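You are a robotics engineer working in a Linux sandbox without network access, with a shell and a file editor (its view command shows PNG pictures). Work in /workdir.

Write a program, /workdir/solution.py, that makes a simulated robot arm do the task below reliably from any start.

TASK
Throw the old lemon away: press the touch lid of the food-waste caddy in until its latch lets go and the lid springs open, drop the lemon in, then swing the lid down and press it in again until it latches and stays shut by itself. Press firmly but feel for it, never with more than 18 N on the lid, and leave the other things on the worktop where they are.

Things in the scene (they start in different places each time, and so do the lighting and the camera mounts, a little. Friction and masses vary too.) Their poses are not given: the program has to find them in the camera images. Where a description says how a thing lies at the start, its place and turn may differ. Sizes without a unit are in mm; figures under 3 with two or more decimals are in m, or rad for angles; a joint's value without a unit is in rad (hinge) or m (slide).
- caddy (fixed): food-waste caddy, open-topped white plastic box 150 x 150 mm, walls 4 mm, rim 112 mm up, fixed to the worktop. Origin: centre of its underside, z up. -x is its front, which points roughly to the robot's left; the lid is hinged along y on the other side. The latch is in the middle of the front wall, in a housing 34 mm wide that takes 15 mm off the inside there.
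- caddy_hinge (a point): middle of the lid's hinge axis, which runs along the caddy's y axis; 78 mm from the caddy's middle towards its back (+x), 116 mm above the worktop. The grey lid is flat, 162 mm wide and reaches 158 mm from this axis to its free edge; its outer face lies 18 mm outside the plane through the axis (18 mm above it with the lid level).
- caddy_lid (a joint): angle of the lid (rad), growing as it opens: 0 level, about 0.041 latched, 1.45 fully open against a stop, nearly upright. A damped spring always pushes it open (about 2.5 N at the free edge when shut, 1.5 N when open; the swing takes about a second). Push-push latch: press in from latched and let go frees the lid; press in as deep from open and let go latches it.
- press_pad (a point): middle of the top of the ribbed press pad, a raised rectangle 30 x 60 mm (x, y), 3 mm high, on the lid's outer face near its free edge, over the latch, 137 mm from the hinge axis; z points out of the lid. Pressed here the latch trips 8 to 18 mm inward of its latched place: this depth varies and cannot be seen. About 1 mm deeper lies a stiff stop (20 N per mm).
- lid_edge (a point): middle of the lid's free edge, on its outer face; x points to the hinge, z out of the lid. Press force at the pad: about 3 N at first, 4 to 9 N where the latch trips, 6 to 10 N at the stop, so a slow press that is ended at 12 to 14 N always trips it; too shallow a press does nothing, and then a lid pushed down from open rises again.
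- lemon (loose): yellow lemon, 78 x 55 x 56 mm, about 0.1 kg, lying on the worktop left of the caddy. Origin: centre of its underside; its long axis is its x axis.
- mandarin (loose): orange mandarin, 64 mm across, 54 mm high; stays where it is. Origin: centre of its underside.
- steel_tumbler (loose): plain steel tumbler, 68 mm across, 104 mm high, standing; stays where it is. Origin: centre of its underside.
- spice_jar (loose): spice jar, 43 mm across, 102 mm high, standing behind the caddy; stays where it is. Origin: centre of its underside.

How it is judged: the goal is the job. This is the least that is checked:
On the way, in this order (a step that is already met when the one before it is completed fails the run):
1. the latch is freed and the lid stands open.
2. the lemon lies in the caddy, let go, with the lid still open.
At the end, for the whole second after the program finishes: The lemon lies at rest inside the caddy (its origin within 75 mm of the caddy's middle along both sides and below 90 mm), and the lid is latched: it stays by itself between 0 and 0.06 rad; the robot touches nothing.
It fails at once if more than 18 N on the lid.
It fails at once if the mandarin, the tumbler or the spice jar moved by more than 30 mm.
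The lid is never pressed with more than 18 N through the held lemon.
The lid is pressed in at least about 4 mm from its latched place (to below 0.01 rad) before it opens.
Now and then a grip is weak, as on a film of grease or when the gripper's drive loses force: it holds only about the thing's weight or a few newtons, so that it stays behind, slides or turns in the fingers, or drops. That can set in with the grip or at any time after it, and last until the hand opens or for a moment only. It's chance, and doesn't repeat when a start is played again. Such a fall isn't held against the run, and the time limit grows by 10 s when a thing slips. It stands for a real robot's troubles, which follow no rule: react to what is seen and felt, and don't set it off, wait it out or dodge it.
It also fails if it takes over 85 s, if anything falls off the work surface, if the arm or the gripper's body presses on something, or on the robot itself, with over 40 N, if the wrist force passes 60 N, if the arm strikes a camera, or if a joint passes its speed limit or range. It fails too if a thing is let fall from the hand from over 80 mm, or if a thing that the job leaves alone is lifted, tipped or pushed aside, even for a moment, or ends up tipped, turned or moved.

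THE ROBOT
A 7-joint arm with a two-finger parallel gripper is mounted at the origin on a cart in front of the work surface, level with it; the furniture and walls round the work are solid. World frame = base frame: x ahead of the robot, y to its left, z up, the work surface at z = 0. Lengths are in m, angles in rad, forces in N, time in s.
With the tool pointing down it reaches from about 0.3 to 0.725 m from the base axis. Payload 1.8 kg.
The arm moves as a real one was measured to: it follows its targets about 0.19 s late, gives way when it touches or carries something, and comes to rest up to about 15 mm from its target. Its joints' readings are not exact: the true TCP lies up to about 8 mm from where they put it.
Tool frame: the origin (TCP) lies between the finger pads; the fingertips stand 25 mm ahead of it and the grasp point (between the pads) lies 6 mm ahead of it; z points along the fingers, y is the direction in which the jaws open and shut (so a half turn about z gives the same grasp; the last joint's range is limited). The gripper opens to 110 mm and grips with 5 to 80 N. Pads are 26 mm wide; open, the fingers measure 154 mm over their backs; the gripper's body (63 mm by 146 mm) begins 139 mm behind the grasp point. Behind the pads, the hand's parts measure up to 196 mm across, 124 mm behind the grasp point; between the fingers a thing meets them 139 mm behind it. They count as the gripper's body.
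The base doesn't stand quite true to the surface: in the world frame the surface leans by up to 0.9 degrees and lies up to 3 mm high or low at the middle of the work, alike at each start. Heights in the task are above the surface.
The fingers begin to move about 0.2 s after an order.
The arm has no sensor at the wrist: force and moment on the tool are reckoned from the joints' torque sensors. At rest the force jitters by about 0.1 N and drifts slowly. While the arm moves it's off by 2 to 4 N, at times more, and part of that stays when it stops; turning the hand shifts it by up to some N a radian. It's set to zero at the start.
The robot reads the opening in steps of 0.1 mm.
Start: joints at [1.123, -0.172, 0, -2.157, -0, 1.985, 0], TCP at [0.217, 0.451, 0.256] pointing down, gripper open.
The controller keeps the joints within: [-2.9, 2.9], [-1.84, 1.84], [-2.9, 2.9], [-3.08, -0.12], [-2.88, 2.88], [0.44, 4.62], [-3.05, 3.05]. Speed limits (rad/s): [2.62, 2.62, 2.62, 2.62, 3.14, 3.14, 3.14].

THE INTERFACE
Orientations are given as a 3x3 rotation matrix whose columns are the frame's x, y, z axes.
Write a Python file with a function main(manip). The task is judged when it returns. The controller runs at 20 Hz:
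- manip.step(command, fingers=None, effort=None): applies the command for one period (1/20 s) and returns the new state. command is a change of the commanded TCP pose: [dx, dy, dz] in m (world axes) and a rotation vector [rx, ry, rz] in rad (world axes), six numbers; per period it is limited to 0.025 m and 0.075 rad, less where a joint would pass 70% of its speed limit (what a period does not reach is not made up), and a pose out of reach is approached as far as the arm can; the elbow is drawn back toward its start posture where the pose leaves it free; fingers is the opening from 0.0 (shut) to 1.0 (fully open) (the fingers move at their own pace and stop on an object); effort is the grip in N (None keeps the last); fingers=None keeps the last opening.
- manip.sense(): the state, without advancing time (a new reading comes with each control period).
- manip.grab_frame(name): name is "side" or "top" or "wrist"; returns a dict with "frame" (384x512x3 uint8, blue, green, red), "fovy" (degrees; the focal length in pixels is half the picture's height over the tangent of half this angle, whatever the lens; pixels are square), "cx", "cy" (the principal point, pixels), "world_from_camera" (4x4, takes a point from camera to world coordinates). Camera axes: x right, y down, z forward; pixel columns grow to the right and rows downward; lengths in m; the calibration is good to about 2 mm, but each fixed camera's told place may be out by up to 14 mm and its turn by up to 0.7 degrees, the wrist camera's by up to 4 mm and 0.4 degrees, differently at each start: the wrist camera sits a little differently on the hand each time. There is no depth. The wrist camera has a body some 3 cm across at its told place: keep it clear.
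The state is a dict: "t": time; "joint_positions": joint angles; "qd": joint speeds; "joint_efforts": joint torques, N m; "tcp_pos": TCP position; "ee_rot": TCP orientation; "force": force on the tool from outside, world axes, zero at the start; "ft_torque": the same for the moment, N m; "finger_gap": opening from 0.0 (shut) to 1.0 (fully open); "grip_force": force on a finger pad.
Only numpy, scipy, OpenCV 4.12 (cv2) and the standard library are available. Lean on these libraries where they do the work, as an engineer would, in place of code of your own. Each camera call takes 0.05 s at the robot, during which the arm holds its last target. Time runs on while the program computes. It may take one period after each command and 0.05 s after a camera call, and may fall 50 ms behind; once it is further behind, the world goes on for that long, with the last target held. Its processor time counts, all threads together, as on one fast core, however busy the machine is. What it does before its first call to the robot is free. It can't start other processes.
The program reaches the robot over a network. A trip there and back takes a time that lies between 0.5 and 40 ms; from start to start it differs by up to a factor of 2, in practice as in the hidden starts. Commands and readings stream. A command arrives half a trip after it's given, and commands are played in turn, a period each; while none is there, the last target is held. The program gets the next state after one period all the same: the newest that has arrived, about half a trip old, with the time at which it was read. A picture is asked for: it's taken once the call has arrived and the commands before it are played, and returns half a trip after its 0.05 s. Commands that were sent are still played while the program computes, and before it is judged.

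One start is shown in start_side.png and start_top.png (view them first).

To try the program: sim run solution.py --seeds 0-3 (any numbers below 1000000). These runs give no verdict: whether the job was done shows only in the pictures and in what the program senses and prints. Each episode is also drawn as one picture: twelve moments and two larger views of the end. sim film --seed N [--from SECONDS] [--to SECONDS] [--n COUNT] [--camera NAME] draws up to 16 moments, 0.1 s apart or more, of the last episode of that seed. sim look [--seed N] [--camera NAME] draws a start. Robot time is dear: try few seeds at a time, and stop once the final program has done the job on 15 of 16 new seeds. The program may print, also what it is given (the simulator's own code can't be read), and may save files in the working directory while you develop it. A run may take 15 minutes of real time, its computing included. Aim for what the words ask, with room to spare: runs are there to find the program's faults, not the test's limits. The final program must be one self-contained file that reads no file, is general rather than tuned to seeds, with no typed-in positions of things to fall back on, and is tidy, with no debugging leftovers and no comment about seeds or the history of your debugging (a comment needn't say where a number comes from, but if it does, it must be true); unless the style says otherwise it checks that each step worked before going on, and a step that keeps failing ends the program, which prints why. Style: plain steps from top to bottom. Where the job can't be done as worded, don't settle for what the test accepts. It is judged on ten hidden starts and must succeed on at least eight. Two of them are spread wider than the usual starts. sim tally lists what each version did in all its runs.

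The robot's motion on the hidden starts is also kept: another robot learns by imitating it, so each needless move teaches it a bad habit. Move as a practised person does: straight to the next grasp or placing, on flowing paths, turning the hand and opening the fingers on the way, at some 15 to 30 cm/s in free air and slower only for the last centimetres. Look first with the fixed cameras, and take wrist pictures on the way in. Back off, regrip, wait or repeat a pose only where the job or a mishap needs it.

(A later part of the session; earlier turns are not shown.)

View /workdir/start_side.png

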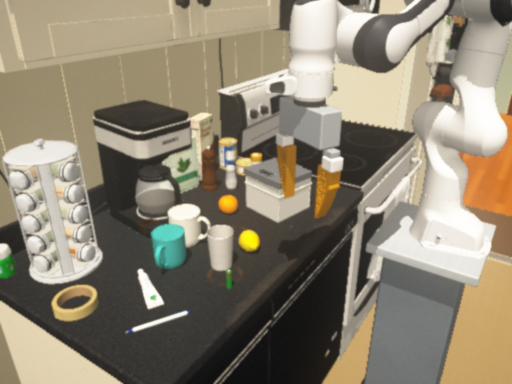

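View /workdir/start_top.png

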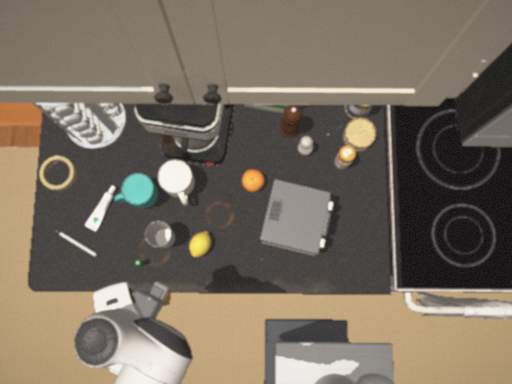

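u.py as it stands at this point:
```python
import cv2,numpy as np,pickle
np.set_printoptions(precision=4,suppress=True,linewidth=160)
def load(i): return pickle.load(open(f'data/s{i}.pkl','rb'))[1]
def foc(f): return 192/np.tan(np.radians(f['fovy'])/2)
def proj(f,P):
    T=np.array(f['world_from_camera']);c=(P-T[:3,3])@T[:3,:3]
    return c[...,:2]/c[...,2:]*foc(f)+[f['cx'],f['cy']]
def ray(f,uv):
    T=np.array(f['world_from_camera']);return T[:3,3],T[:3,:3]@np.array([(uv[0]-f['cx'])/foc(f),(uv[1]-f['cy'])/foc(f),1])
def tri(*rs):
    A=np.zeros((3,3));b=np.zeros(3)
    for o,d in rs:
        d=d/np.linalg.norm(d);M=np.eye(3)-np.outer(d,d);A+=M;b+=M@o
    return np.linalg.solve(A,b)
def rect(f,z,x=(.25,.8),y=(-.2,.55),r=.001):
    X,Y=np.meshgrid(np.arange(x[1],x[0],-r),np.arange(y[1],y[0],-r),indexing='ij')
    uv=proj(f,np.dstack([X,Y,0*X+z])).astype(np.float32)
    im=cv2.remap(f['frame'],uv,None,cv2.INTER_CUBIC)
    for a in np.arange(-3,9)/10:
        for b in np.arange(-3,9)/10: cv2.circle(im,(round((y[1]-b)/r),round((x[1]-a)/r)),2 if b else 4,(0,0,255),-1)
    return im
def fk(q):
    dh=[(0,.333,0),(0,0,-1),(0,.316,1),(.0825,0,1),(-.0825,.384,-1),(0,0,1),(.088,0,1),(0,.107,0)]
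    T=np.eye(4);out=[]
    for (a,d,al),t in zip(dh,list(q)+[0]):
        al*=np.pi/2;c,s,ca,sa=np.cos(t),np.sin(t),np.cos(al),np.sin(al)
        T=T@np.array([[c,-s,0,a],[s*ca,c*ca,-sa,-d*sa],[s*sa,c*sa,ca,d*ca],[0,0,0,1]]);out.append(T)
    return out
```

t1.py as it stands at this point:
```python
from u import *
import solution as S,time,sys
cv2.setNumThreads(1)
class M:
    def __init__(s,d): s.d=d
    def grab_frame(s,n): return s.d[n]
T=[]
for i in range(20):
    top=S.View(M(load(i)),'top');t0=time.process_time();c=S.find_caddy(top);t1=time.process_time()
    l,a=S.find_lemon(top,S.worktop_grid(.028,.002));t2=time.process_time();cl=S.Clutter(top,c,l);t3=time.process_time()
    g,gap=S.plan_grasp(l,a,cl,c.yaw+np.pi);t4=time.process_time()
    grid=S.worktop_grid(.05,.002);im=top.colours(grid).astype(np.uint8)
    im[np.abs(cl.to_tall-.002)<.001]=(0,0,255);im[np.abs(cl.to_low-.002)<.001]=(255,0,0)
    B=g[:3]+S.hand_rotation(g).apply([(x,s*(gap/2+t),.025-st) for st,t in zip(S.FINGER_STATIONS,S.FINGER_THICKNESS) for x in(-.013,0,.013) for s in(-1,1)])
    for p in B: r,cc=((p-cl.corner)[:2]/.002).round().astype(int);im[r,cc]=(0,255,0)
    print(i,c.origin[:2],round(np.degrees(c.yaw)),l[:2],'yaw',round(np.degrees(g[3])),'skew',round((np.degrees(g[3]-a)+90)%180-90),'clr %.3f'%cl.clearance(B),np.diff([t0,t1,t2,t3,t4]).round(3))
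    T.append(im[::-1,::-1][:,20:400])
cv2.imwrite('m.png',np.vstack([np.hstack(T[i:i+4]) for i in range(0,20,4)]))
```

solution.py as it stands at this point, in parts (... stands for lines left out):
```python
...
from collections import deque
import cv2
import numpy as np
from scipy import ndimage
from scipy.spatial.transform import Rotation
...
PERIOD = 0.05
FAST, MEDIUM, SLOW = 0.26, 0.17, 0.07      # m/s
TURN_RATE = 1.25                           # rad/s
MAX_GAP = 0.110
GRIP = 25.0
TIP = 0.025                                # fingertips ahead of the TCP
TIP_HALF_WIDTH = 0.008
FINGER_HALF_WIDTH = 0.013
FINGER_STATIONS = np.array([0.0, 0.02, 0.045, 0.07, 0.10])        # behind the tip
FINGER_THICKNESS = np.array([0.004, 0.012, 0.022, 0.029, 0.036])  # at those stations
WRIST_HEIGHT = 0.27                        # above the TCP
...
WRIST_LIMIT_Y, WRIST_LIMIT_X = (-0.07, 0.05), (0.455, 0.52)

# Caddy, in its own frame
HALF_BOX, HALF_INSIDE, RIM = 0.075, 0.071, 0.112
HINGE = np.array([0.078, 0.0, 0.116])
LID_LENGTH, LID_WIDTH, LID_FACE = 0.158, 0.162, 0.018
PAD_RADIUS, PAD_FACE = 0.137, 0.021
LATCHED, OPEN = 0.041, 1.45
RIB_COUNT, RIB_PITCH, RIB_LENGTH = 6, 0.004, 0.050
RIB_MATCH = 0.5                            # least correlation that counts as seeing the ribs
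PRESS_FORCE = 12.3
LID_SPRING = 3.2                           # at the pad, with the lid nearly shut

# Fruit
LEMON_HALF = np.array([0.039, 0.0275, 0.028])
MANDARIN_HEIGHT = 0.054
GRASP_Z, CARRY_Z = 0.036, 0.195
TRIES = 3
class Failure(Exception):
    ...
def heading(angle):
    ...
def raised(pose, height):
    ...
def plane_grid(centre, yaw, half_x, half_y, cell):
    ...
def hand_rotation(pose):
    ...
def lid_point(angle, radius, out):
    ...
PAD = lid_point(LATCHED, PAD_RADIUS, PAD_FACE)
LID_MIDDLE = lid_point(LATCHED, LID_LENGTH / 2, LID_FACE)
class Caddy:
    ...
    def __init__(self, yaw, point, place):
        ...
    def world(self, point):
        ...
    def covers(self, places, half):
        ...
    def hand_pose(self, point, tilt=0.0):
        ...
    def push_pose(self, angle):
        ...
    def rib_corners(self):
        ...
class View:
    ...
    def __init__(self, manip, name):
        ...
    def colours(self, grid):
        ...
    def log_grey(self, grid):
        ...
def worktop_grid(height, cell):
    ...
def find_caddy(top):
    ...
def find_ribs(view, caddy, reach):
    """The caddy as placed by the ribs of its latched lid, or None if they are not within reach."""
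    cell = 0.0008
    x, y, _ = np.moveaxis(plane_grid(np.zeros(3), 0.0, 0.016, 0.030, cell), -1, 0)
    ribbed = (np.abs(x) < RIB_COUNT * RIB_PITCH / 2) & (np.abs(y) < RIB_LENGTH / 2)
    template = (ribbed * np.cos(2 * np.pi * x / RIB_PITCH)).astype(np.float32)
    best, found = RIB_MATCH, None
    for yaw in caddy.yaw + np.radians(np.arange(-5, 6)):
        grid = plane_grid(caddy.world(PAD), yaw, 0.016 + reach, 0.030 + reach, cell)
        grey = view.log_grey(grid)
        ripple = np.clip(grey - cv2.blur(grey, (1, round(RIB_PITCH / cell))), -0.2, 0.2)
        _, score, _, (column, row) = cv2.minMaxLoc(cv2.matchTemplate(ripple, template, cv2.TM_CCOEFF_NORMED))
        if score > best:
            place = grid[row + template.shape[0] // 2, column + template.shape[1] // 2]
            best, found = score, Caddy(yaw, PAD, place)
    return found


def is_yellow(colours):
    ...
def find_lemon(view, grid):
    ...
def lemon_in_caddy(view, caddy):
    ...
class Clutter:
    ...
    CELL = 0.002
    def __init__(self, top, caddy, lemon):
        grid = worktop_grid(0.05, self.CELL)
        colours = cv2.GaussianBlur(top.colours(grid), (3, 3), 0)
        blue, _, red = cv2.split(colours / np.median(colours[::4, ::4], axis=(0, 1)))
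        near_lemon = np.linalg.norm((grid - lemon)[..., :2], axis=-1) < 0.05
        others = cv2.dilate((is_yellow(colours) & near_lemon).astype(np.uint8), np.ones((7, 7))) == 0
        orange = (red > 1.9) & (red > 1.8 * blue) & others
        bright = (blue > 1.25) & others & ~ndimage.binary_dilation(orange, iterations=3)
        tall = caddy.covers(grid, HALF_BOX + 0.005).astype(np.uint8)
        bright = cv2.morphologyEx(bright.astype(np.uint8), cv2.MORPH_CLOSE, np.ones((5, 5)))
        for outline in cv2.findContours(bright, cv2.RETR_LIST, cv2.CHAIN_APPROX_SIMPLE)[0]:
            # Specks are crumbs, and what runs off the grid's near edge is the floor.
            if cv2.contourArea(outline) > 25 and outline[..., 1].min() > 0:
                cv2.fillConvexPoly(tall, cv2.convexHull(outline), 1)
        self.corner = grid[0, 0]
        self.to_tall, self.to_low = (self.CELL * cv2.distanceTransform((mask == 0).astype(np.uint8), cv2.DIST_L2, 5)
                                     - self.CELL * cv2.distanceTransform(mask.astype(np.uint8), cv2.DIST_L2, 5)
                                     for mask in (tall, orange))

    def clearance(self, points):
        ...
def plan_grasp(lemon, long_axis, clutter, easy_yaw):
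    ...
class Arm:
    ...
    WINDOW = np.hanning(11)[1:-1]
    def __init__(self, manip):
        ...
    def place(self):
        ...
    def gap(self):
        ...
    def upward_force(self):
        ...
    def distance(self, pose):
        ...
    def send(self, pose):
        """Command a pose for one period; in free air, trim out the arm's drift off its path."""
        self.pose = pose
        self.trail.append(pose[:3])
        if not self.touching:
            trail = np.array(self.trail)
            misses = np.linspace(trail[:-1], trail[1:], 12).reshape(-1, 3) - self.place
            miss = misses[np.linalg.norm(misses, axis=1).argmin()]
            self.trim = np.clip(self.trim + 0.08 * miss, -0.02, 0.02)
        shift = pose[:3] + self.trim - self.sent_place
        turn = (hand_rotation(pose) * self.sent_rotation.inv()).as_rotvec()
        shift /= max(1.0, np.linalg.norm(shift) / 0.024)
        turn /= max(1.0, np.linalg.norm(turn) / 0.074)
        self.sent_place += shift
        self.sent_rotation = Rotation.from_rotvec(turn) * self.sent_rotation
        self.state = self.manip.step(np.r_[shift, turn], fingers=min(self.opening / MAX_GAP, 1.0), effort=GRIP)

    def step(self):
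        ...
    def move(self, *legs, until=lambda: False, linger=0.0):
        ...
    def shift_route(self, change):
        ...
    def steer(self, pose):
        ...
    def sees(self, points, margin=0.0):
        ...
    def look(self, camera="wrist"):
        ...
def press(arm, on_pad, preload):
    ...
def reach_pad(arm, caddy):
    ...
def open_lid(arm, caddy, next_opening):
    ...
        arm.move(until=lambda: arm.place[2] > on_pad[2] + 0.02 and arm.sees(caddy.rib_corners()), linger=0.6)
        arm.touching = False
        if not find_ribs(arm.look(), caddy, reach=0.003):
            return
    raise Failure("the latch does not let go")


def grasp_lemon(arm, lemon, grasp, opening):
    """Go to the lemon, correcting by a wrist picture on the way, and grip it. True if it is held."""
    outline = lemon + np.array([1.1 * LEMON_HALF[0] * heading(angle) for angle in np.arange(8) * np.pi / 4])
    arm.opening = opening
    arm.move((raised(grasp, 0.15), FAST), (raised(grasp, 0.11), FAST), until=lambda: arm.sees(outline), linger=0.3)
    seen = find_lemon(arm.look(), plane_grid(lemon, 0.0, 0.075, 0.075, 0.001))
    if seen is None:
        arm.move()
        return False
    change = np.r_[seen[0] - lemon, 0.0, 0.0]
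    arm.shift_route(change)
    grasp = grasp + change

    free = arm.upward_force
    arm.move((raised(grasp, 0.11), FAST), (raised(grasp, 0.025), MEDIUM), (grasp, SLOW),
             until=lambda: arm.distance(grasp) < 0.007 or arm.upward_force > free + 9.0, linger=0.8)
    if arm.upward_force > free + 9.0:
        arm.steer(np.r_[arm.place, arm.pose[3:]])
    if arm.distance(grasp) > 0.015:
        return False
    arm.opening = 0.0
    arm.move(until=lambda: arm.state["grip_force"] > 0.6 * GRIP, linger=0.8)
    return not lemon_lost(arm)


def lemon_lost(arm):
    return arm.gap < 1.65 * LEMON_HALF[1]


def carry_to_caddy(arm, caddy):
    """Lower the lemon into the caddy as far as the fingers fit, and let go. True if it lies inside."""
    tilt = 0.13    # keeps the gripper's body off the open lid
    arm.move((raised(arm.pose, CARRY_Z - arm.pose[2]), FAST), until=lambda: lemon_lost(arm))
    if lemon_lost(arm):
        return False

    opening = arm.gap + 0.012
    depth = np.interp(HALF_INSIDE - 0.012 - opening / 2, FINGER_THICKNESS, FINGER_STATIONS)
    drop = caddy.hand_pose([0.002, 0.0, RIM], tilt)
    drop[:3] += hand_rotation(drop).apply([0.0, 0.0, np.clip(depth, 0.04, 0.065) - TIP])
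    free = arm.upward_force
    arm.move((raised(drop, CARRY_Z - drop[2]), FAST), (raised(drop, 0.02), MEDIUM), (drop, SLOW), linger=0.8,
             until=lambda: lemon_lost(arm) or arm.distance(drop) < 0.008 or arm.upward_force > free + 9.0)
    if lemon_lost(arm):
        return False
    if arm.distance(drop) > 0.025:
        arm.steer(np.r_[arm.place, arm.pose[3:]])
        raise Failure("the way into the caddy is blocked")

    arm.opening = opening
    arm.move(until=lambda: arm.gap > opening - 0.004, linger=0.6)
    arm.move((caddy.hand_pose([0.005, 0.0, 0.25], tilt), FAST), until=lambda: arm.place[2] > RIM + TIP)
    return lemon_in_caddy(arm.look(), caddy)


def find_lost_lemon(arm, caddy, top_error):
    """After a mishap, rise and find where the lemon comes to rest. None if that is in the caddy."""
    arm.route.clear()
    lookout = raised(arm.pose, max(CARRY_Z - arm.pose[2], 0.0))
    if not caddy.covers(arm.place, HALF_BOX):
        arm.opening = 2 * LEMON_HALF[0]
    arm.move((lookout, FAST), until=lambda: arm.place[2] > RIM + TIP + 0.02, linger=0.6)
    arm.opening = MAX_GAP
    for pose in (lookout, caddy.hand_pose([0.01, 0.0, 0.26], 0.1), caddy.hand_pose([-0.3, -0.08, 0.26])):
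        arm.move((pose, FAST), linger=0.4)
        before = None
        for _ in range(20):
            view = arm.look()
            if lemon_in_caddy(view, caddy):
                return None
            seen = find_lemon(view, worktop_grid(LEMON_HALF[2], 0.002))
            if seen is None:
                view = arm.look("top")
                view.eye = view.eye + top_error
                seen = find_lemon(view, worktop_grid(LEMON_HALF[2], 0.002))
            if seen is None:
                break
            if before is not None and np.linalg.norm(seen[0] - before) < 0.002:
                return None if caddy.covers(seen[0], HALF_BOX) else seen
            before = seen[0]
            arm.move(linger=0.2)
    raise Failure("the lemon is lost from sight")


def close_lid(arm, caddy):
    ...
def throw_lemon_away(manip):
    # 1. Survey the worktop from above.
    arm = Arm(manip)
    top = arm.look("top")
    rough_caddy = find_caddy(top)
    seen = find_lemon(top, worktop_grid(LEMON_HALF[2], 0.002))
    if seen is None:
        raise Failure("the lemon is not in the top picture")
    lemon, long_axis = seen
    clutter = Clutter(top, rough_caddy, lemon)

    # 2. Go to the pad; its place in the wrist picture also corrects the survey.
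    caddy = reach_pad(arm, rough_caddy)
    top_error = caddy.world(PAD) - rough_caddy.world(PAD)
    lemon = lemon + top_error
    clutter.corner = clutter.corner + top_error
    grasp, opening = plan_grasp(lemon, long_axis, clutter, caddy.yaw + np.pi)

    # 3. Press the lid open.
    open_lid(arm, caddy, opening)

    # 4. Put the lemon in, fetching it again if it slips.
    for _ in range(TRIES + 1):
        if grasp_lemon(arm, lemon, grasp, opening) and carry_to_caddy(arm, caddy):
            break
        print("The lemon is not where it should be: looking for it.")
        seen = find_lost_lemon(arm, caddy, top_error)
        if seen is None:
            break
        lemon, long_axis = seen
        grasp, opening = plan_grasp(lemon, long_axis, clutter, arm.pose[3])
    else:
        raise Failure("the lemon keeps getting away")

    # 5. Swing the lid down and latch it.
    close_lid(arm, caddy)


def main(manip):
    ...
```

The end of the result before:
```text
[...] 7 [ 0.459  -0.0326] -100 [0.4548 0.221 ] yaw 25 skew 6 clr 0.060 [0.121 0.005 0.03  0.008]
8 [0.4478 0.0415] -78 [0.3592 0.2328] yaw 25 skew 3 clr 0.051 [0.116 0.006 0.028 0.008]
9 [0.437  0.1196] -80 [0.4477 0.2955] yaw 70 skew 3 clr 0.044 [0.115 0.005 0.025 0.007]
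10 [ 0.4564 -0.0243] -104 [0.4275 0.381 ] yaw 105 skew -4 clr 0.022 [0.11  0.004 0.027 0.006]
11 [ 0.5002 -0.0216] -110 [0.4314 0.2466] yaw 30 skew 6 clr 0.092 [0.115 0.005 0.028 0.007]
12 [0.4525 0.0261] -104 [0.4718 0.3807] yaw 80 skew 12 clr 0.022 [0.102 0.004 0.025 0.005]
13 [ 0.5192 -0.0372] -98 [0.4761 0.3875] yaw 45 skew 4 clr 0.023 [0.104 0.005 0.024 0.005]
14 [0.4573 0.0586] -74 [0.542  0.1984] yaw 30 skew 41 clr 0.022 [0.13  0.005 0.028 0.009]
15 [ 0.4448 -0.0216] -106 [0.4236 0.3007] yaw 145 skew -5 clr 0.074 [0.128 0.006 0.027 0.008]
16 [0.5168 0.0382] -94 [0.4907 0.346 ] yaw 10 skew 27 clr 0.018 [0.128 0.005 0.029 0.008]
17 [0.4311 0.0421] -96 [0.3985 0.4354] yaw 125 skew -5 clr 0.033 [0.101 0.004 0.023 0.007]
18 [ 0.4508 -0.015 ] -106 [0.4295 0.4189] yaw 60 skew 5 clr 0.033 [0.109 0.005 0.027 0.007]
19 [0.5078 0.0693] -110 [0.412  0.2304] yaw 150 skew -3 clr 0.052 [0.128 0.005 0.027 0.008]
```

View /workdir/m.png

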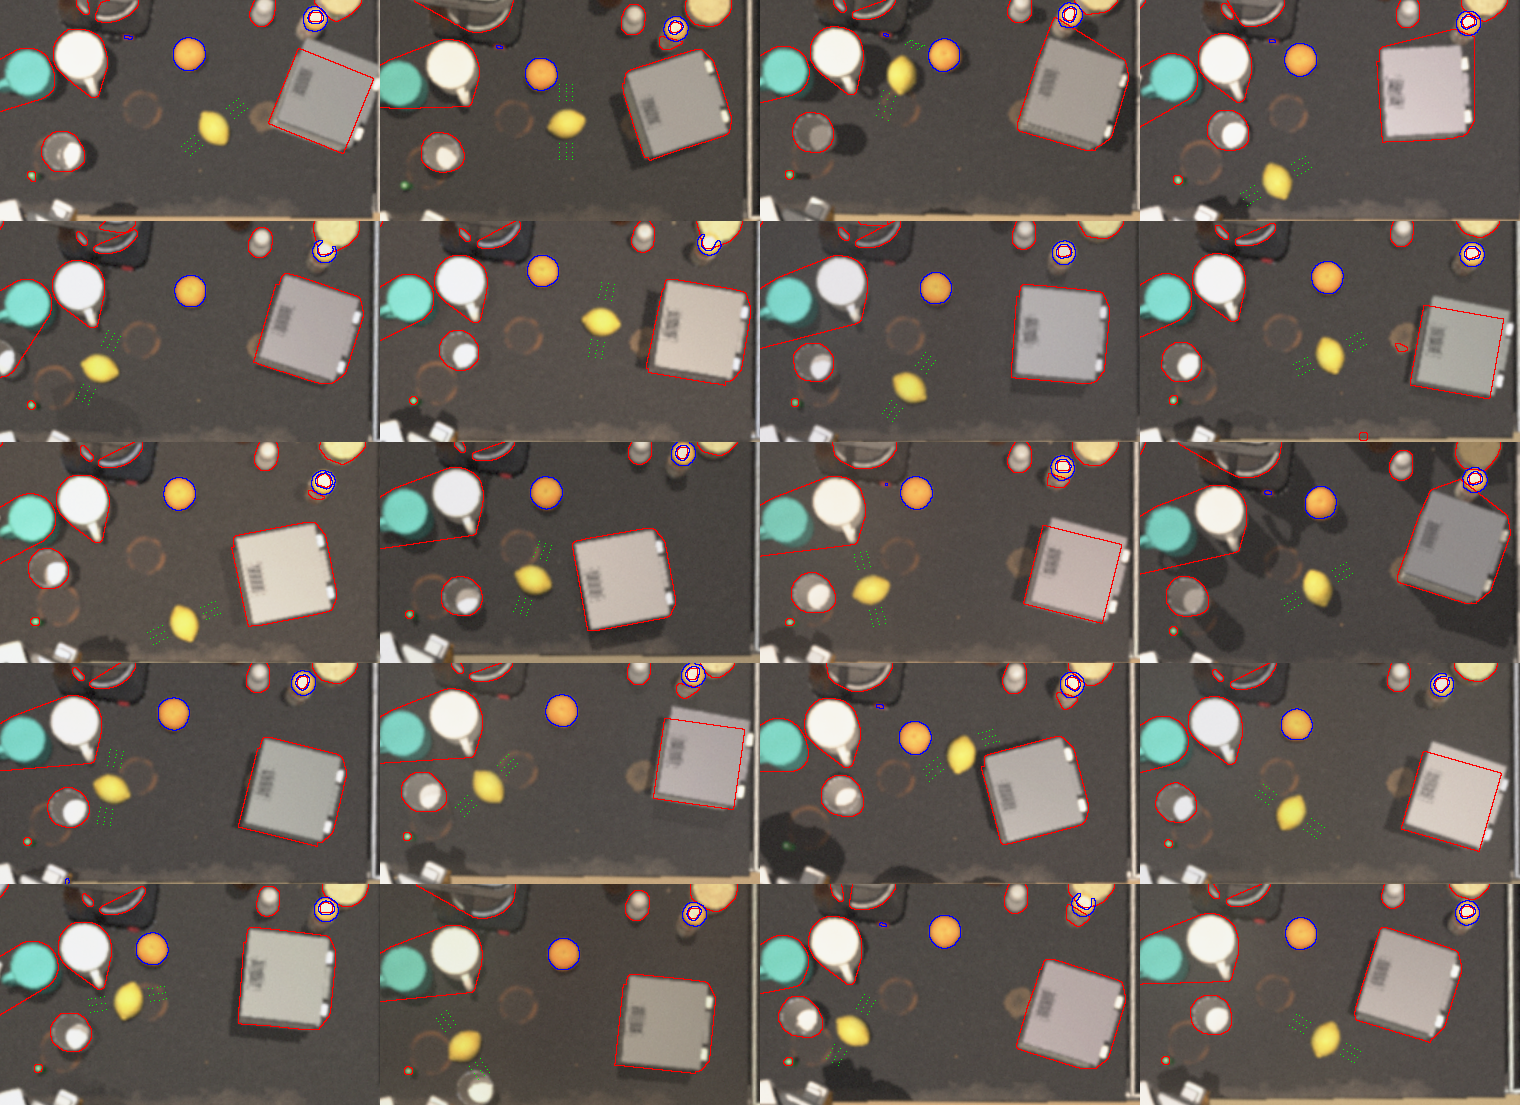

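```bash
cd /workdir; python3 - <<'E'
s=open('solution.py').read()
a=s.index("        bright = (blue > 1.25)");b=s.index("        self.corner = grid")
s=s[:a]+'''        bright = (blue > 1.25) & others & ~ndimage.binary_dilation(orange, iterations=3)
        bright = cv2.morphologyEx(bright.astype(np.uint8), cv2.MORPH_CLOSE, np.ones((5, 5)))
        tall = caddy.covers(grid, HALF_BOX + 0.005).astype(np.uint8)
        for outline in cv2.findContours(bright, cv2.RETR_EXTERNAL, cv2.CHAIN_APPROX_SIMPLE)[0]:
            # Specks are crumbs; the tumbler may show only in patches, so small things get their hull.
            radius = cv2.minEnclosingCircle(outline)[1] * self.CELL
            if radius > 0.005:
                cv2.fillPoly(tall, [cv2.convexHull(outline) if radius < 0.06 else outline], 1)
'''+s[b:]
s=s.replace('''np.ones((7, 7))) == 0
''','''np.ones((7, 7))) == 0
        others[:round(0.03 / self.CELL)] = False    # the floor shows along the grid's near edge
''')
open('solution.py','w').write(s)
E
cat > wrap.txt <<'E'

import pickle as _pk, sys as _sys
_main=main
class _M:
    def __init__(s,m): s.m=m;s.log=[];s.fr=[];s.t=0
    def _ph(s):
        f=_sys._getframe();n=[]
        while f: n.append(f.f_code.co_name);f=f.f_back
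        return '/'.join(x for x in n[::-1] if x in('press','reach_pad','open_lid','grasp_lemon','carry_to_caddy','find_lost_lemon','close_lid'))
    def sense(s): return s.m.sense()
    def step(s,c,fingers=None,effort=None):
        r=s.m.step(c,fingers=fingers,effort=effort);a=_sys._getframe(1).f_locals['self'];s.t=r['t'];s.log.append((s._ph(),a.pose.copy(),a.trim.copy(),fingers,r));return r
    def grab_frame(s,n):
        f=s.m.grab_frame(n);s.fr.append((s._ph(),n,s.t,f));return f
def main(manip):
    m=_M(manip)
    try: _main(m)
    finally:
        k=int(m.fr[1][3]['frame'].sum())%1000000;print('KEY',k)
        _pk.dump((m.log,m.fr),open(f'/workdir/data/k{k}.pkl','wb'))
E
cat > go.sh <<'E'
cat solution.py wrap.txt > dev.py; sim run dev.py --seeds $1 > out.txt
awk '/^seed [0-9]+:/{s=$2;gsub(":","",s)} /KEY/{print s,$2}' out.txt | while read s k; do mv data/k$k.pkl data/r$s.pkl; done
grep -vE "KEY|printed:" out.txt | sed 's/(forces smoothed.*limit)//'
E
cat > show.py <<'E'
from u import *
import sys
log,fr=pickle.load(open(f'data/r{sys.argv[1]}.pkl','rb'))
st=int(sys.argv[2]) if len(sys.argv)>2 else 0
a,b=map(float,sys.argv[3:5]) if len(sys.argv)>4 else (0,99)
if st:
  for ph,p,tr,fi,s in log[::st]:
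    if a<=s['t']<=b: print('%.2f'%s['t'],ph[-9:],*(p[:3]*1000).round().astype(int),'|',*(s['tcp_pos']*1000).round().astype(int),'| tr',*(tr*1000).round().astype(int),'| F',*s['force'].round(1),'| g %.0f %.1f %.0f'%(fi*110,s['finger_gap']*110,s['grip_force']))
t=[cv2.putText(f['frame'].copy(),'%s %.1f'%(ph,t),(5,20),0,.6,(0,0,255),2) for ph,n,t,f in fr[1:]][:12]
while len(t)%3: t.append(0*t[0])
cv2.imwrite('m.png',np.vstack([np.hstack(t[i:i+3]) for i in range(0,len(t),3)]))
E
OPENBLAS_NUM_THREADS=1 python3 t1.py | cut -d'[' -f1-3; bash go.sh 0; python3 show.py 0 3
```

View /workdir/m.png

```text
0 [ 0.5191 -0.0409] -112 [0.4669 0.172 ] yaw 40 skew 3 clr 0.051 
1 [0.5039 0.0139] -70 [0.4764 0.228 ] yaw 90 skew -15 clr 0.020 
2 [ 0.5218 -0.0176] -108 [0.5754 0.32  ] yaw 65 skew 66 clr 0.020 
3 [0.5231 0.041 ] -86 [0.3595 0.3288] yaw 30 skew 4 clr 0.075 
4 [ 0.4948 -0.0068] -106 [0.4281 0.4043] yaw 65 skew -10 clr 0.026 
5 [ 0.4886 -0.0268] -102 [0.5227 0.1578] yaw 80 skew -2 clr 0.059 
6 [0.4829 0.0125] -94 [0.3891 0.303 ] yaw 55 skew 4 clr 0.103 
7 [ 0.459  -0.0326] -100 [0.4548 0.221 ] yaw 25 skew 6 clr 0.060 
8 [0.4478 0.0415] -78 [0.3592 0.2328] yaw 25 skew 3 clr 0.051 
9 [0.437  0.1196] -80 [0.4477 0.2955] yaw 70 skew 3 clr 0.044 
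10 [ 0.4564 -0.0243] -104 [0.4275 0.381 ] yaw 105 skew -4 clr 0.022 
11 [ 0.5002 -0.0216] -110 [0.4314 0.2466] yaw 30 skew 6 clr 0.093 
12 [0.4525 0.0261] -104 [0.4718 0.3807] yaw 80 skew 12 clr 0.022 
13 [ 0.5192 -0.0372] -98 [0.4761 0.3875] yaw 45 skew 4 clr 0.023 
14 [0.4573 0.0586] -74 [0.542  0.1984] yaw 30 skew 41 clr 0.022 
15 [ 0.4448 -0.0216] -106 [0.4236 0.3007] yaw 145 skew -5 clr 0.074 
16 [0.5168 0.0382] -94 [0.4907 0.346 ] yaw 10 skew 27 clr 0.018 
17 [0.4311 0.0421] -96 [0.3985 0.4354] yaw 160 skew 30 clr 0.023 
18 [ 0.4508 -0.015 ] -106 [0.4295 0.4189] yaw 60 skew 5 clr 0.033 
19 [0.5078 0.0693] -110 [0.412  0.2304] yaw 150 skew -3 clr 0.053 
seed 0: ran (5.28 s, 0.06 s of it while the program computed)
  peaks : {'wrist_N': 1.79, 'joint_speed': 0.19}
    Stopped: the wrist camera does not find the press pad.
seed 0 drawn, picture: /workdir/pics/film_25_0.png
1 run
0.27 reach_pad 217 451 257 | 217 451 257 | tr 0 0 0 | F -0.0 -0.2 -0.0 | g 110 110.0 0
0.42 reach_pad 223 444 257 | 217 451 257 | tr 0 0 0 | F -0.3 -0.2 -0.0 | g 110 110.0 0
0.57 reach_pad 242 421 256 | 219 450 257 | tr 0 0 0 | F -1.7 0.5 -0.9 | g 110 110.0 0
0.72 reach_pad 267 391 254 | 233 441 256 | tr 0 0 0 | F -2.3 3.2 -1.5 | g 110 110.0 0
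0.87 reach_pad 292 361 253 | 259 415 253 | tr -2 -1 0 | F -1.2 1.0 -0.6 | g 110 110.0 0
1.02 reach_pad 317 331 251 | 287 382 252 | tr -3 -3 1 | F -0.5 1.0 -0.8 | g 110 110.0 0
1.17 reach_pad 342 301 250 | 312 348 252 | tr -5 -4 1 | F -1.1 1.2 -0.1 | g 110 110.0 0
1.32 reach_pad 366 271 248 | 334 315 251 | tr -6 -5 1 | F -1.8 2.0 -1.1 | g 110 110.0 0
1.47 reach_pad 391 241 247 | 355 283 251 | tr -7 -6 1 | F -1.0 1.2 -0.2 | g 110 110.0 0
1.62 reach_pad 416 211 246 | 378 251 249 | tr -6 -5 0 | F -0.3 0.7 -0.5 | g 110 110.0 0
1.77 reach_pad 441 181 244 | 398 219 248 | tr -5 -4 0 | F -0.7 1.6 -1.8 | g 110 110.0 0
1.92 reach_pad 466 151 243 | 419 189 246 | tr -3 -3 -1 | F -0.7 1.3 -0.8 | g 110 110.0 0
2.07 reach_pad 491 121 241 | 442 160 245 | tr -1 -1 -1 | F -2.3 0.3 -1.8 | g 110 110.0 0
2.22 reach_pad 516 91 240 | 469 129 244 | tr 1 1 -1 | F -3.4 1.0 -1.2 | g 110 110.0 0
2.37 reach_pad 539 62 237 | 495 100 242 | tr 3 3 -2 | F -2.2 0.2 -1.9 | g 110 110.0 0
2.52 reach_pad 548 37 230 | 528 73 239 | tr 5 4 -2 | F -0.2 0.6 0.3 | g 110 110.0 0
2.75 reach_pad 544 20 218 | 554 40 230 | tr 4 4 -2 | F -1.9 0.3 0.2 | g 110 110.0 0
2.98 reach_pad 541 13 213 | 554 22 215 | tr 2 4 -2 | F -0.4 1.2 -0.5 | g 110 110.0 0
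3.23 reach_pad 541 13 213 | 548 16 208 | tr 0 4 0 | F 0.6 -0.2 -0.1 | g 110 110.0 0
3.38 reach_pad 541 13 213 | 546 17 210 | tr -2 4 1 | F -0.4 -0.4 -0.5 | g 110 110.0 0
3.61 reach_pad 541 13 213 | 545 17 212 | tr -3 3 1 | F -1.6 0.7 -1.3 | g 110 110.0 0
3.84 reach_pad 541 13 213 | 544 16 213 | tr -3 2 2 | F -1.2 0.4 -1.2 | g 110 110.0 0
```

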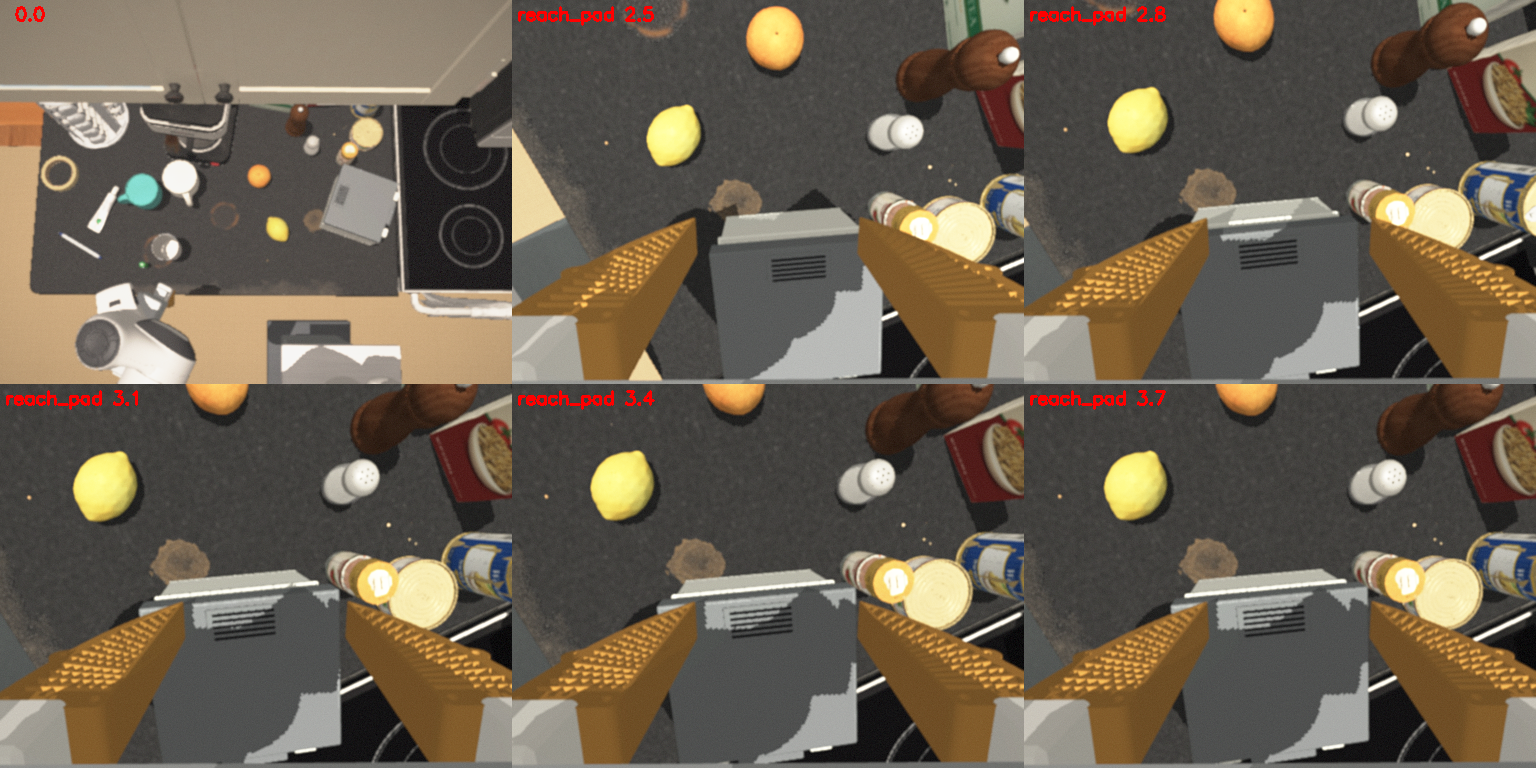

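```bash
cd /workdir; cat >> u.py <<'E'
class M1:
    def __init__(s,f): s.f=f
    def grab_frame(s,n): return s.f
E
python3 -c "
from u import *
import solution as S,time
log,fr=pickle.load(open('data/r0.pkl','rb'))
V=[S.View(M1(f[3]),'') for f in fr];c=S.find_caddy(V[1])
g=S.plane_grid(c.world(S.PAD),c.yaw+.06,.03,.01,.0005);print(V[2].colours(g)[...,1].mean(1).round())
src=open('solution.py').read().replace('''Caddy(yaw, PAD, place)
    return found''','''Caddy(yaw, PAD, place)
    return found,best''');N={};exec(src,N);N['RIB_MATCH']=0
for n,p in[(5,.0048),(5,.005),(5,.0052)]:
  N['RIB_COUNT']=n;N['RIB_PITCH']=p
  N2=src.replace('ribbed * np.cos','ribbed * -np.cos');Q={};exec(N2,Q);Q.update(RIB_MATCH=0,RIB_COUNT=n,RIB_PITCH=p)
  for v in V[2:]:
    t=time.process_time();f,b=Q['find_ribs'](v,c,.04);print(p,round(b,2),f.world(S.PAD),np.degrees(f.yaw),round(time.process_time()-t,3))
"
```

```text
[167. 168. 168. 168. 167. 167. 168. 169. 173. 176. 179. 181. 180. 177. 174. 171. 169. 168. 167. 163. 154. 140. 123. 106.  92.  84.  80.  79.  80.  80.  81.
  80.  80.  80.  81.  81.  83.  85.  88.  90.  91.  92.  92.  91.  91.  90.  90.  90.  89.  88.  88.  88.  89.  90.  90.  90.  89.  84.  75.  63.  51.  42.
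  42.  51.  63.  74.  80.  79.  71.  60.  48.  42.  44.  54.  66.  76.  80.  78.  69.  58.  47.  42.  46.  56.  68.  77.  79.  76.  67.  54.  45.  42.  48.
  59.  71.  78.  79.  74.  63.  51.  43.  42.  49.  62.  73.  82.  88.  89.  90.  90.  90.  89.  89.  90.  90.  90.  90.  90.  90.  90.  90.]
0.0048 0.9 [0.5383 0.0028 0.1426] -109.0 0.028
0.0048 0.78 [0.5375 0.0031 0.1426] -109.0 0.022
0.0048 0.86 [0.5375 0.0031 0.1426] -109.0 0.022
0.0048 0.87 [0.5375 0.0031 0.1426] -109.0 0.022
0.0048 0.85 [0.5375 0.0031 0.1426] -109.0 0.022
0.005 0.93 [0.5383 0.0028 0.1426] -109.0 0.023
0.005 0.81 [0.5375 0.0031 0.1426] -109.0 0.022
0.005 0.9 [0.5375 0.0031 0.1426] -109.0 0.022
0.005 0.91 [0.5375 0.0031 0.1426] -109.0 0.023
0.005 0.9 [0.5375 0.0031 0.1426] -109.0 0.022
0.0052 0.84 [0.5383 0.0028 0.1426] -109.0 0.023
0.0052 0.74 [0.5375 0.0031 0.1426] -109.0 0.021
0.0052 0.82 [0.5375 0.0031 0.1426] -109.0 0.022
0.0052 0.83 [0.5375 0.0031 0.1426] -109.0 0.022
0.0052 0.83 [0.5375 0.0031 0.1426] -109.0 0.022
```

```bash
cd /workdir; python3 - <<'E'
s=open('solution.py').read()
s=s.replace("6, 0.004, 0.050","5, 0.005, 0.050").replace("ribbed * np.cos","ribbed * -np.cos").replace("cell = 0.0008","cell = 0.001")
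s=s.replace('''            self.trim = np.clip(self.trim + 0.08 * miss, -0.02, 0.02)''','''            gain = np.interp(np.linalg.norm(trail[-1] - trail[-2]) / PERIOD, [SLOW, FAST], [0.11, 0.04])
            self.trim = np.clip(self.trim + gain * miss, -0.02, 0.02)''')
open('solution.py','w').write(s)
E
bash go.sh 0; python3 show.py 0 3 2.3 99
```

View /workdir/m.png

```text
seed 0: ran (18.7 s)
  peaks : {'wrist_N': 14.93, 'joint_speed': 0.43}
    Done: the lemon is in the caddy and the lid is latched.
seed 0 drawn, picture: /workdir/pics/film_26_0.png
1 run
2.31 reach_pad 539 62 237 | 494 98 243 | tr 0 0 -1 | F -0.7 1.4 -0.0 | g 110 110.0 0
2.46 reach_pad 548 37 230 | 525 70 240 | tr 2 2 -1 | F -0.3 1.1 -0.2 | g 110 110.0 0
2.69 open_lid 543 19 216 | 552 37 231 | tr 2 2 -1 | F -1.8 0.3 -0.1 | g 0 110.0 0
2.84 open_lid 539 7 201 | 554 26 221 | tr 0 2 -2 | F -0.6 0.8 0.6 | g 0 95.9 0
2.99 open_lid 538 4 188 | 550 12 205 | tr -2 2 -1 | F -0.8 1.2 -0.4 | g 0 37.4 0
3.14 lid/press 538 4 181 | 543 3 189 | tr -5 2 0 | F -1.0 -1.7 -0.6 | g 0 2.1 0
3.29 lid/press 538 4 174 | 538 2 180 | tr -6 2 0 | F -1.3 0.3 0.8 | g 0 0.4 0
3.44 lid/press 538 4 168 | 536 4 174 | tr -6 3 0 | F -2.0 0.1 0.5 | g 0 0.4 0
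3.59 lid/press 538 4 161 | 534 5 170 | tr -6 3 0 | F -1.8 1.5 0.2 | g 0 0.4 0
3.74 lid/press 538 4 154 | 533 5 166 | tr -6 3 0 | F -1.9 1.5 1.5 | g 0 0.4 1
3.89 lid/press 538 4 147 | 533 5 164 | tr -6 3 0 | F -2.0 0.5 3.1 | g 0 0.4 1
4.04 lid/press 538 4 141 | 533 6 160 | tr -6 3 0 | F -2.9 2.0 4.9 | g 0 0.4 2
4.19 lid/press 538 4 135 | 533 6 155 | tr -6 3 0 | F -3.5 1.9 6.4 | g 0 0.4 3
4.34 lid/press 538 4 130 | 534 7 152 | tr -6 3 0 | F -5.5 1.0 10.9 | g 0 0.4 6
4.49 lid/press 538 4 128 | 534 7 152 | tr -6 3 0 | F -5.9 0.9 11.6 | g 0 0.4 6
4.64 open_lid 538 4 128 | 534 7 151 | tr -6 3 0 | F -6.7 0.5 13.6 | g 0 0.4 7
4.79 open_lid 538 4 139 | 534 7 151 | tr -6 3 0 | F -7.0 0.7 13.1 | g 0 0.4 7
4.94 open_lid 538 3 161 | 534 7 152 | tr -6 3 0 | F -6.7 1.1 8.4 | g 0 0.4 5
5.09 open_lid 538 6 182 | 535 6 156 | tr -6 3 0 | F -4.3 0.2 1.6 | g 0 0.4 2
5.24 open_lid 543 20 193 | 536 6 168 | tr -6 3 0 | F -1.6 -0.1 -2.0 | g 77 0.4 0
5.39 open_lid 551 42 200 | 540 12 184 | tr -6 3 0 | F -1.4 -0.8 -0.7 | g 77 14.7 0
5.54 open_lid 557 59 206 | 544 30 197 | tr -6 3 0 | F -1.5 -2.0 -0.4 | g 77 68.3 1
5.87 asp_lemon 556 68 207 | 554 61 207 | tr -5 2 -1 | F -1.4 0.9 -0.2 | g 77 77.1 0
6.02 asp_lemon 540 84 203 | 553 62 206 | tr -4 2 -1 | F -1.3 0.1 -0.4 | g 77 77.1 0
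6.17 asp_lemon 514 111 198 | 543 71 203 | tr -4 2 -1 | F 0.9 -1.1 0.2 | g 77 77.1 0
6.32 asp_lemon 487 138 191 | 522 93 199 | tr -3 3 -1 | F 0.7 -1.0 0.7 | g 77 77.1 0
6.47 asp_lemon 468 157 176 | 506 125 193 | tr -3 3 0 | F 1.2 -0.8 0.5 | g 77 77.1 0
6.62 asp_lemon 462 163 147 | 484 154 181 | tr -4 3 0 | F 1.6 1.2 0.6 | g 77 77.1 0
6.77 asp_lemon 462 163 119 | 468 166 161 | tr -5 2 1 | F 1.4 -0.1 -0.2 | g 77 77.1 0
6.92 asp_lemon 462 163 93 | 461 164 136 | tr -6 1 1 | F 1.9 -0.5 1.2 | g 77 77.1 0
7.07 asp_lemon 462 163 70 | 457 162 109 | tr -5 1 1 | F 1.7 -0.6 0.1 | g 77 77.1 0
7.22 asp_lemon 462 163 54 | 457 161 84 | tr -4 1 1 | F 2.8 0.1 -0.4 | g 77 77.1 0
7.37 asp_lemon 462 163 43 | 457 161 64 | tr -2 1 1 | F 2.4 -1.0 -0.0 | g 77 77.1 0
7.52 asp_lemon 462 163 37 | 458 162 50 | tr 0 2 1 | F 3.8 -0.3 0.2 | g 77 77.1 0
7.67 asp_lemon 462 163 36 | 459 162 41 | tr 1 2 1 | F 3.8 0.1 -0.6 | g 77 77.1 0
7.82 asp_lemon 462 163 36 | 459 161 38 | tr 2 2 1 | F 3.7 -0.1 -0.5 | g 0 77.1 0
7.97 asp_lemon 462 163 36 | 460 161 38 | tr 3 3 1 | F 3.0 -0.7 -0.5 | g 0 63.0 0
8.12 _to_caddy 462 163 37 | 461 162 38 | tr 4 3 0 | F 2.6 0.2 0.9 | g 0 49.4 25
8.27 _to_caddy 462 163 53 | 462 162 39 | tr 4 4 0 | F 1.4 -1.1 -0.2 | g 0 48.7 10
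8.42 _to_caddy 462 163 88 | 466 163 41 | tr 4 4 0 | F 0.6 -1.4 -2.0 | g 0 48.7 9
8.57 _to_caddy 462 163 127 | 470 164 57 | tr 3 4 0 | F 2.7 -0.9 -4.6 | g 0 46.8 25
8.72 _to_caddy 462 162 165 | 474 164 93 | tr 2 3 0 | F 3.7 -1.5 -3.7 | g 0 46.8 25
8.87 _to_caddy 465 154 190 | 475 164 137 | tr 0 3 0 | F 2.8 -0.5 -2.8 | g 0 46.8 25
9.02 _to_caddy 473 125 195 | 474 161 175 | tr -3 3 0 | F 1.0 -0.2 -1.8 | g 0 46.8 25
9.17 _to_caddy 483 88 195 | 473 146 193 | tr -4 3 0 | F 1.8 2.0 -0.5 | g 0 46.8 25
9.32 _to_caddy 494 50 195 | 478 113 194 | tr -4 3 0 | F 1.5 2.2 -1.4 | g 0 46.8 25
9.47 _to_caddy 504 13 195 | 486 72 192 | tr -4 3 1 | F 2.2 -0.4 -3.2 | g 0 46.8 25
9.62 _to_caddy 515 -24 195 | 496 32 192 | tr -4 3 1 | F 1.7 0.3 -2.6 | g 0 46.8 25
9.77 _to_caddy 522 -51 187 | 513 -6 192 | tr -4 3 1 | F -1.6 0.9 -1.1 | g 0 46.8 25
9.92 _to_caddy 524 -58 166 | 528 -39 188 | tr -5 2 2 | F 0.2 -0.3 0.2 | g 0 46.8 25
10.07 _to_caddy 524 -58 141 | 528 -57 174 | tr -6 2 3 | F -0.1 -0.3 -1.2 | g 0 46.8 25
10.22 _to_caddy 524 -58 116 | 521 -58 154 | tr -7 2 3 | F -1.3 -1.1 -2.4 | g 0 46.8 25
10.37 _to_caddy 524 -58 95 | 516 -55 131 | tr -5 1 3 | F -2.1 0.3 -0.9 | g 0 46.8 25
10.52 _to_caddy 524 -58 81 | 515 -55 108 | tr -3 0 3 | F -1.9 1.0 -2.6 | g 0 46.8 25
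10.67 _to_caddy 524 -58 74 | 517 -56 89 | tr 0 -1 3 | F -0.0 -0.1 -1.4 | g 0 46.8 25
10.82 _to_caddy 524 -58 73 | 517 -57 77 | tr 3 -1 3 | F -1.6 0.2 -1.4 | g 0 46.8 25
10.97 _to_caddy 524 -58 73 | 518 -58 72 | tr 5 -2 3 | F -1.5 1.1 -2.6 | g 59 46.8 25
11.12 _to_caddy 524 -58 73 | 521 -58 73 | tr 7 -2 3 | F -2.8 -0.1 -3.7 | g 59 48.5 7
11.27 _to_caddy 524 -58 74 | 525 -58 75 | tr 7 -2 3 | F -3.6 0.1 -2.5 | g 59 58.3 0
11.42 _to_caddy 524 -58 90 | 528 -58 77 | tr 7 -1 3 | F -3.1 0.0 -2.7 | g 59 58.8 0
11.57 _to_caddy 522 -58 125 | 532 -58 81 | tr 6 -1 3 | F -1.9 1.0 -3.9 | g 59 58.8 0
11.72 _to_caddy 521 -57 164 | 535 -60 98 | tr 5 -1 3 | F 0.2 0.3 -4.2 | g 59 58.8 0
11.87 _to_caddy 519 -57 203 | 536 -61 136 | tr 3 -1 3 | F -1.6 0.8 -4.6 | g 59 58.8 0
12.10 close_lid 517 -57 240 | 534 -61 200 | tr 2 -1 3 | F -1.0 0.0 -0.8 | g 0 58.8 0
12.25 close_lid 515 -61 276 | 528 -60 226 | tr 0 0 3 | F -2.0 1.6 -2.6 | g 0 44.6 0
12.40 close_lid 511 -75 308 | 524 -62 256 | tr -2 1 3 | F -1.9 0.9 -4.1 | g 0 3.5 0
12.55 close_lid 503 -98 325 | 520 -70 292 | tr -3 1 3 | F -0.4 1.9 -1.3 | g 0 0.4 0
12.70 close_lid 494 -123 327 | 510 -88 320 | tr -4 2 3 | F -0.6 2.1 -0.7 | g 0 0.4 0
12.85 close_lid 487 -143 319 | 499 -114 331 | tr -5 2 2 | F -1.0 1.0 0.2 | g 0 0.4 0
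13.00 close_lid 483 -154 300 | 489 -138 328 | tr -5 2 1 | F -0.7 1.3 0.2 | g 0 0.4 0
13.15 close_lid 484 -152 282 | 482 -154 316 | tr -5 2 1 | F -0.1 0.1 0.1 | g 0 0.4 0
13.30 close_lid 489 -137 275 | 478 -157 296 | tr -5 2 1 | F -2.0 -2.0 -0.5 | g 0 0.4 0
13.45 close_lid 497 -114 274 | 482 -148 280 | tr -5 2 1 | F -3.1 -0.2 -0.5 | g 0 0.4 0
13.60 close_lid 505 -91 271 | 490 -132 275 | tr -5 2 1 | F -4.1 -3.6 2.2 | g 0 0.4 2
13.75 close_lid 513 -68 262 | 497 -112 273 | tr -5 2 1 | F -3.3 -2.6 0.1 | g 0 0.4 1
13.90 close_lid 520 -47 250 | 505 -88 267 | tr -5 2 1 | F -5.3 -1.6 0.7 | g 0 0.4 1
14.05 close_lid 526 -29 234 | 511 -66 258 | tr -5 2 1 | F -2.2 -2.6 -0.3 | g 0 0.4 1
14.20 close_lid 532 -14 215 | 516 -47 247 | tr -5 2 1 | F -2.5 -3.8 0.3 | g 0 0.4 1
14.35 close_lid 535 -4 201 | 522 -32 231 | tr -5 2 1 | F -1.3 -2.9 0.8 | g 0 0.4 1
14.50 close_lid 537 2 192 | 527 -19 213 | tr -5 2 1 | F -2.1 -2.2 1.9 | g 0 0.4 1
14.65 lid/press 538 3 184 | 530 -11 201 | tr -5 2 1 | F -1.6 -2.3 -0.3 | g 0 0.4 1
14.80 lid/press 538 3 177 | 532 -6 192 | tr -5 2 1 | F -1.9 -2.1 1.3 | g 0 0.4 1
14.95 lid/press 538 3 170 | 533 -5 186 | tr -5 2 1 | F -2.1 -0.6 1.9 | g 0 0.4 1
15.10 lid/press 538 3 164 | 533 -4 180 | tr -5 2 1 | F -2.7 -0.3 3.2 | g 0 0.4 1
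15.25 lid/press 538 3 158 | 533 -2 175 | tr -5 2 1 | F -2.3 -0.3 3.4 | g 0 0.4 1
15.40 lid/press 538 3 151 | 534 -1 169 | tr -5 2 1 | F -3.2 -0.2 3.7 | g 0 0.4 2
15.55 lid/press 538 3 145 | 534 0 165 | tr -5 2 1 | F -3.3 -0.5 3.5 | g 0 0.4 2
15.70 lid/press 538 3 138 | 535 1 159 | tr -5 2 1 | F -1.3 1.9 5.0 | g 0 0.4 2
15.85 lid/press 538 3 133 | 535 1 153 | tr -5 2 1 | F -4.2 1.5 6.6 | g 0 0.4 3
16.00 lid/press 538 3 129 | 535 2 150 | tr -5 2 1 | F -5.0 2.4 10.0 | g 0 0.4 5
16.15 lid/press 538 3 127 | 535 2 150 | tr -5 2 1 | F -6.1 2.2 11.4 | g 0 0.4 6
16.30 close_lid 538 3 128 | 535 2 150 | tr -5 2 1 | F -6.4 2.0 12.6 | g 0 0.4 6
16.45 close_lid 538 3 138 | 535 2 149 | tr -5 2 1 | F -6.7 2.1 12.7 | g 0 0.4 6
16.60 close_lid 538 3 161 | 535 2 150 | tr -5 2 1 | F -6.6 2.2 8.4 | g 0 0.4 4
16.75 close_lid 536 0 185 | 535 2 154 | tr -5 2 1 | F -5.2 1.4 1.3 | g 0 0.4 2
16.90 close_lid 533 -10 207 | 536 0 169 | tr -5 2 1 | F -0.3 0.0 -2.0 | g 0 0.4 0
17.05 close_lid 531 -17 220 | 538 -6 191 | tr -5 2 1 | F -0.8 1.9 -0.2 | g 0 0.4 0
17.20 close_lid 530 -18 223 | 536 -14 212 | tr -5 2 1 | F -1.4 0.5 -1.3 | g 0 0.4 0
```

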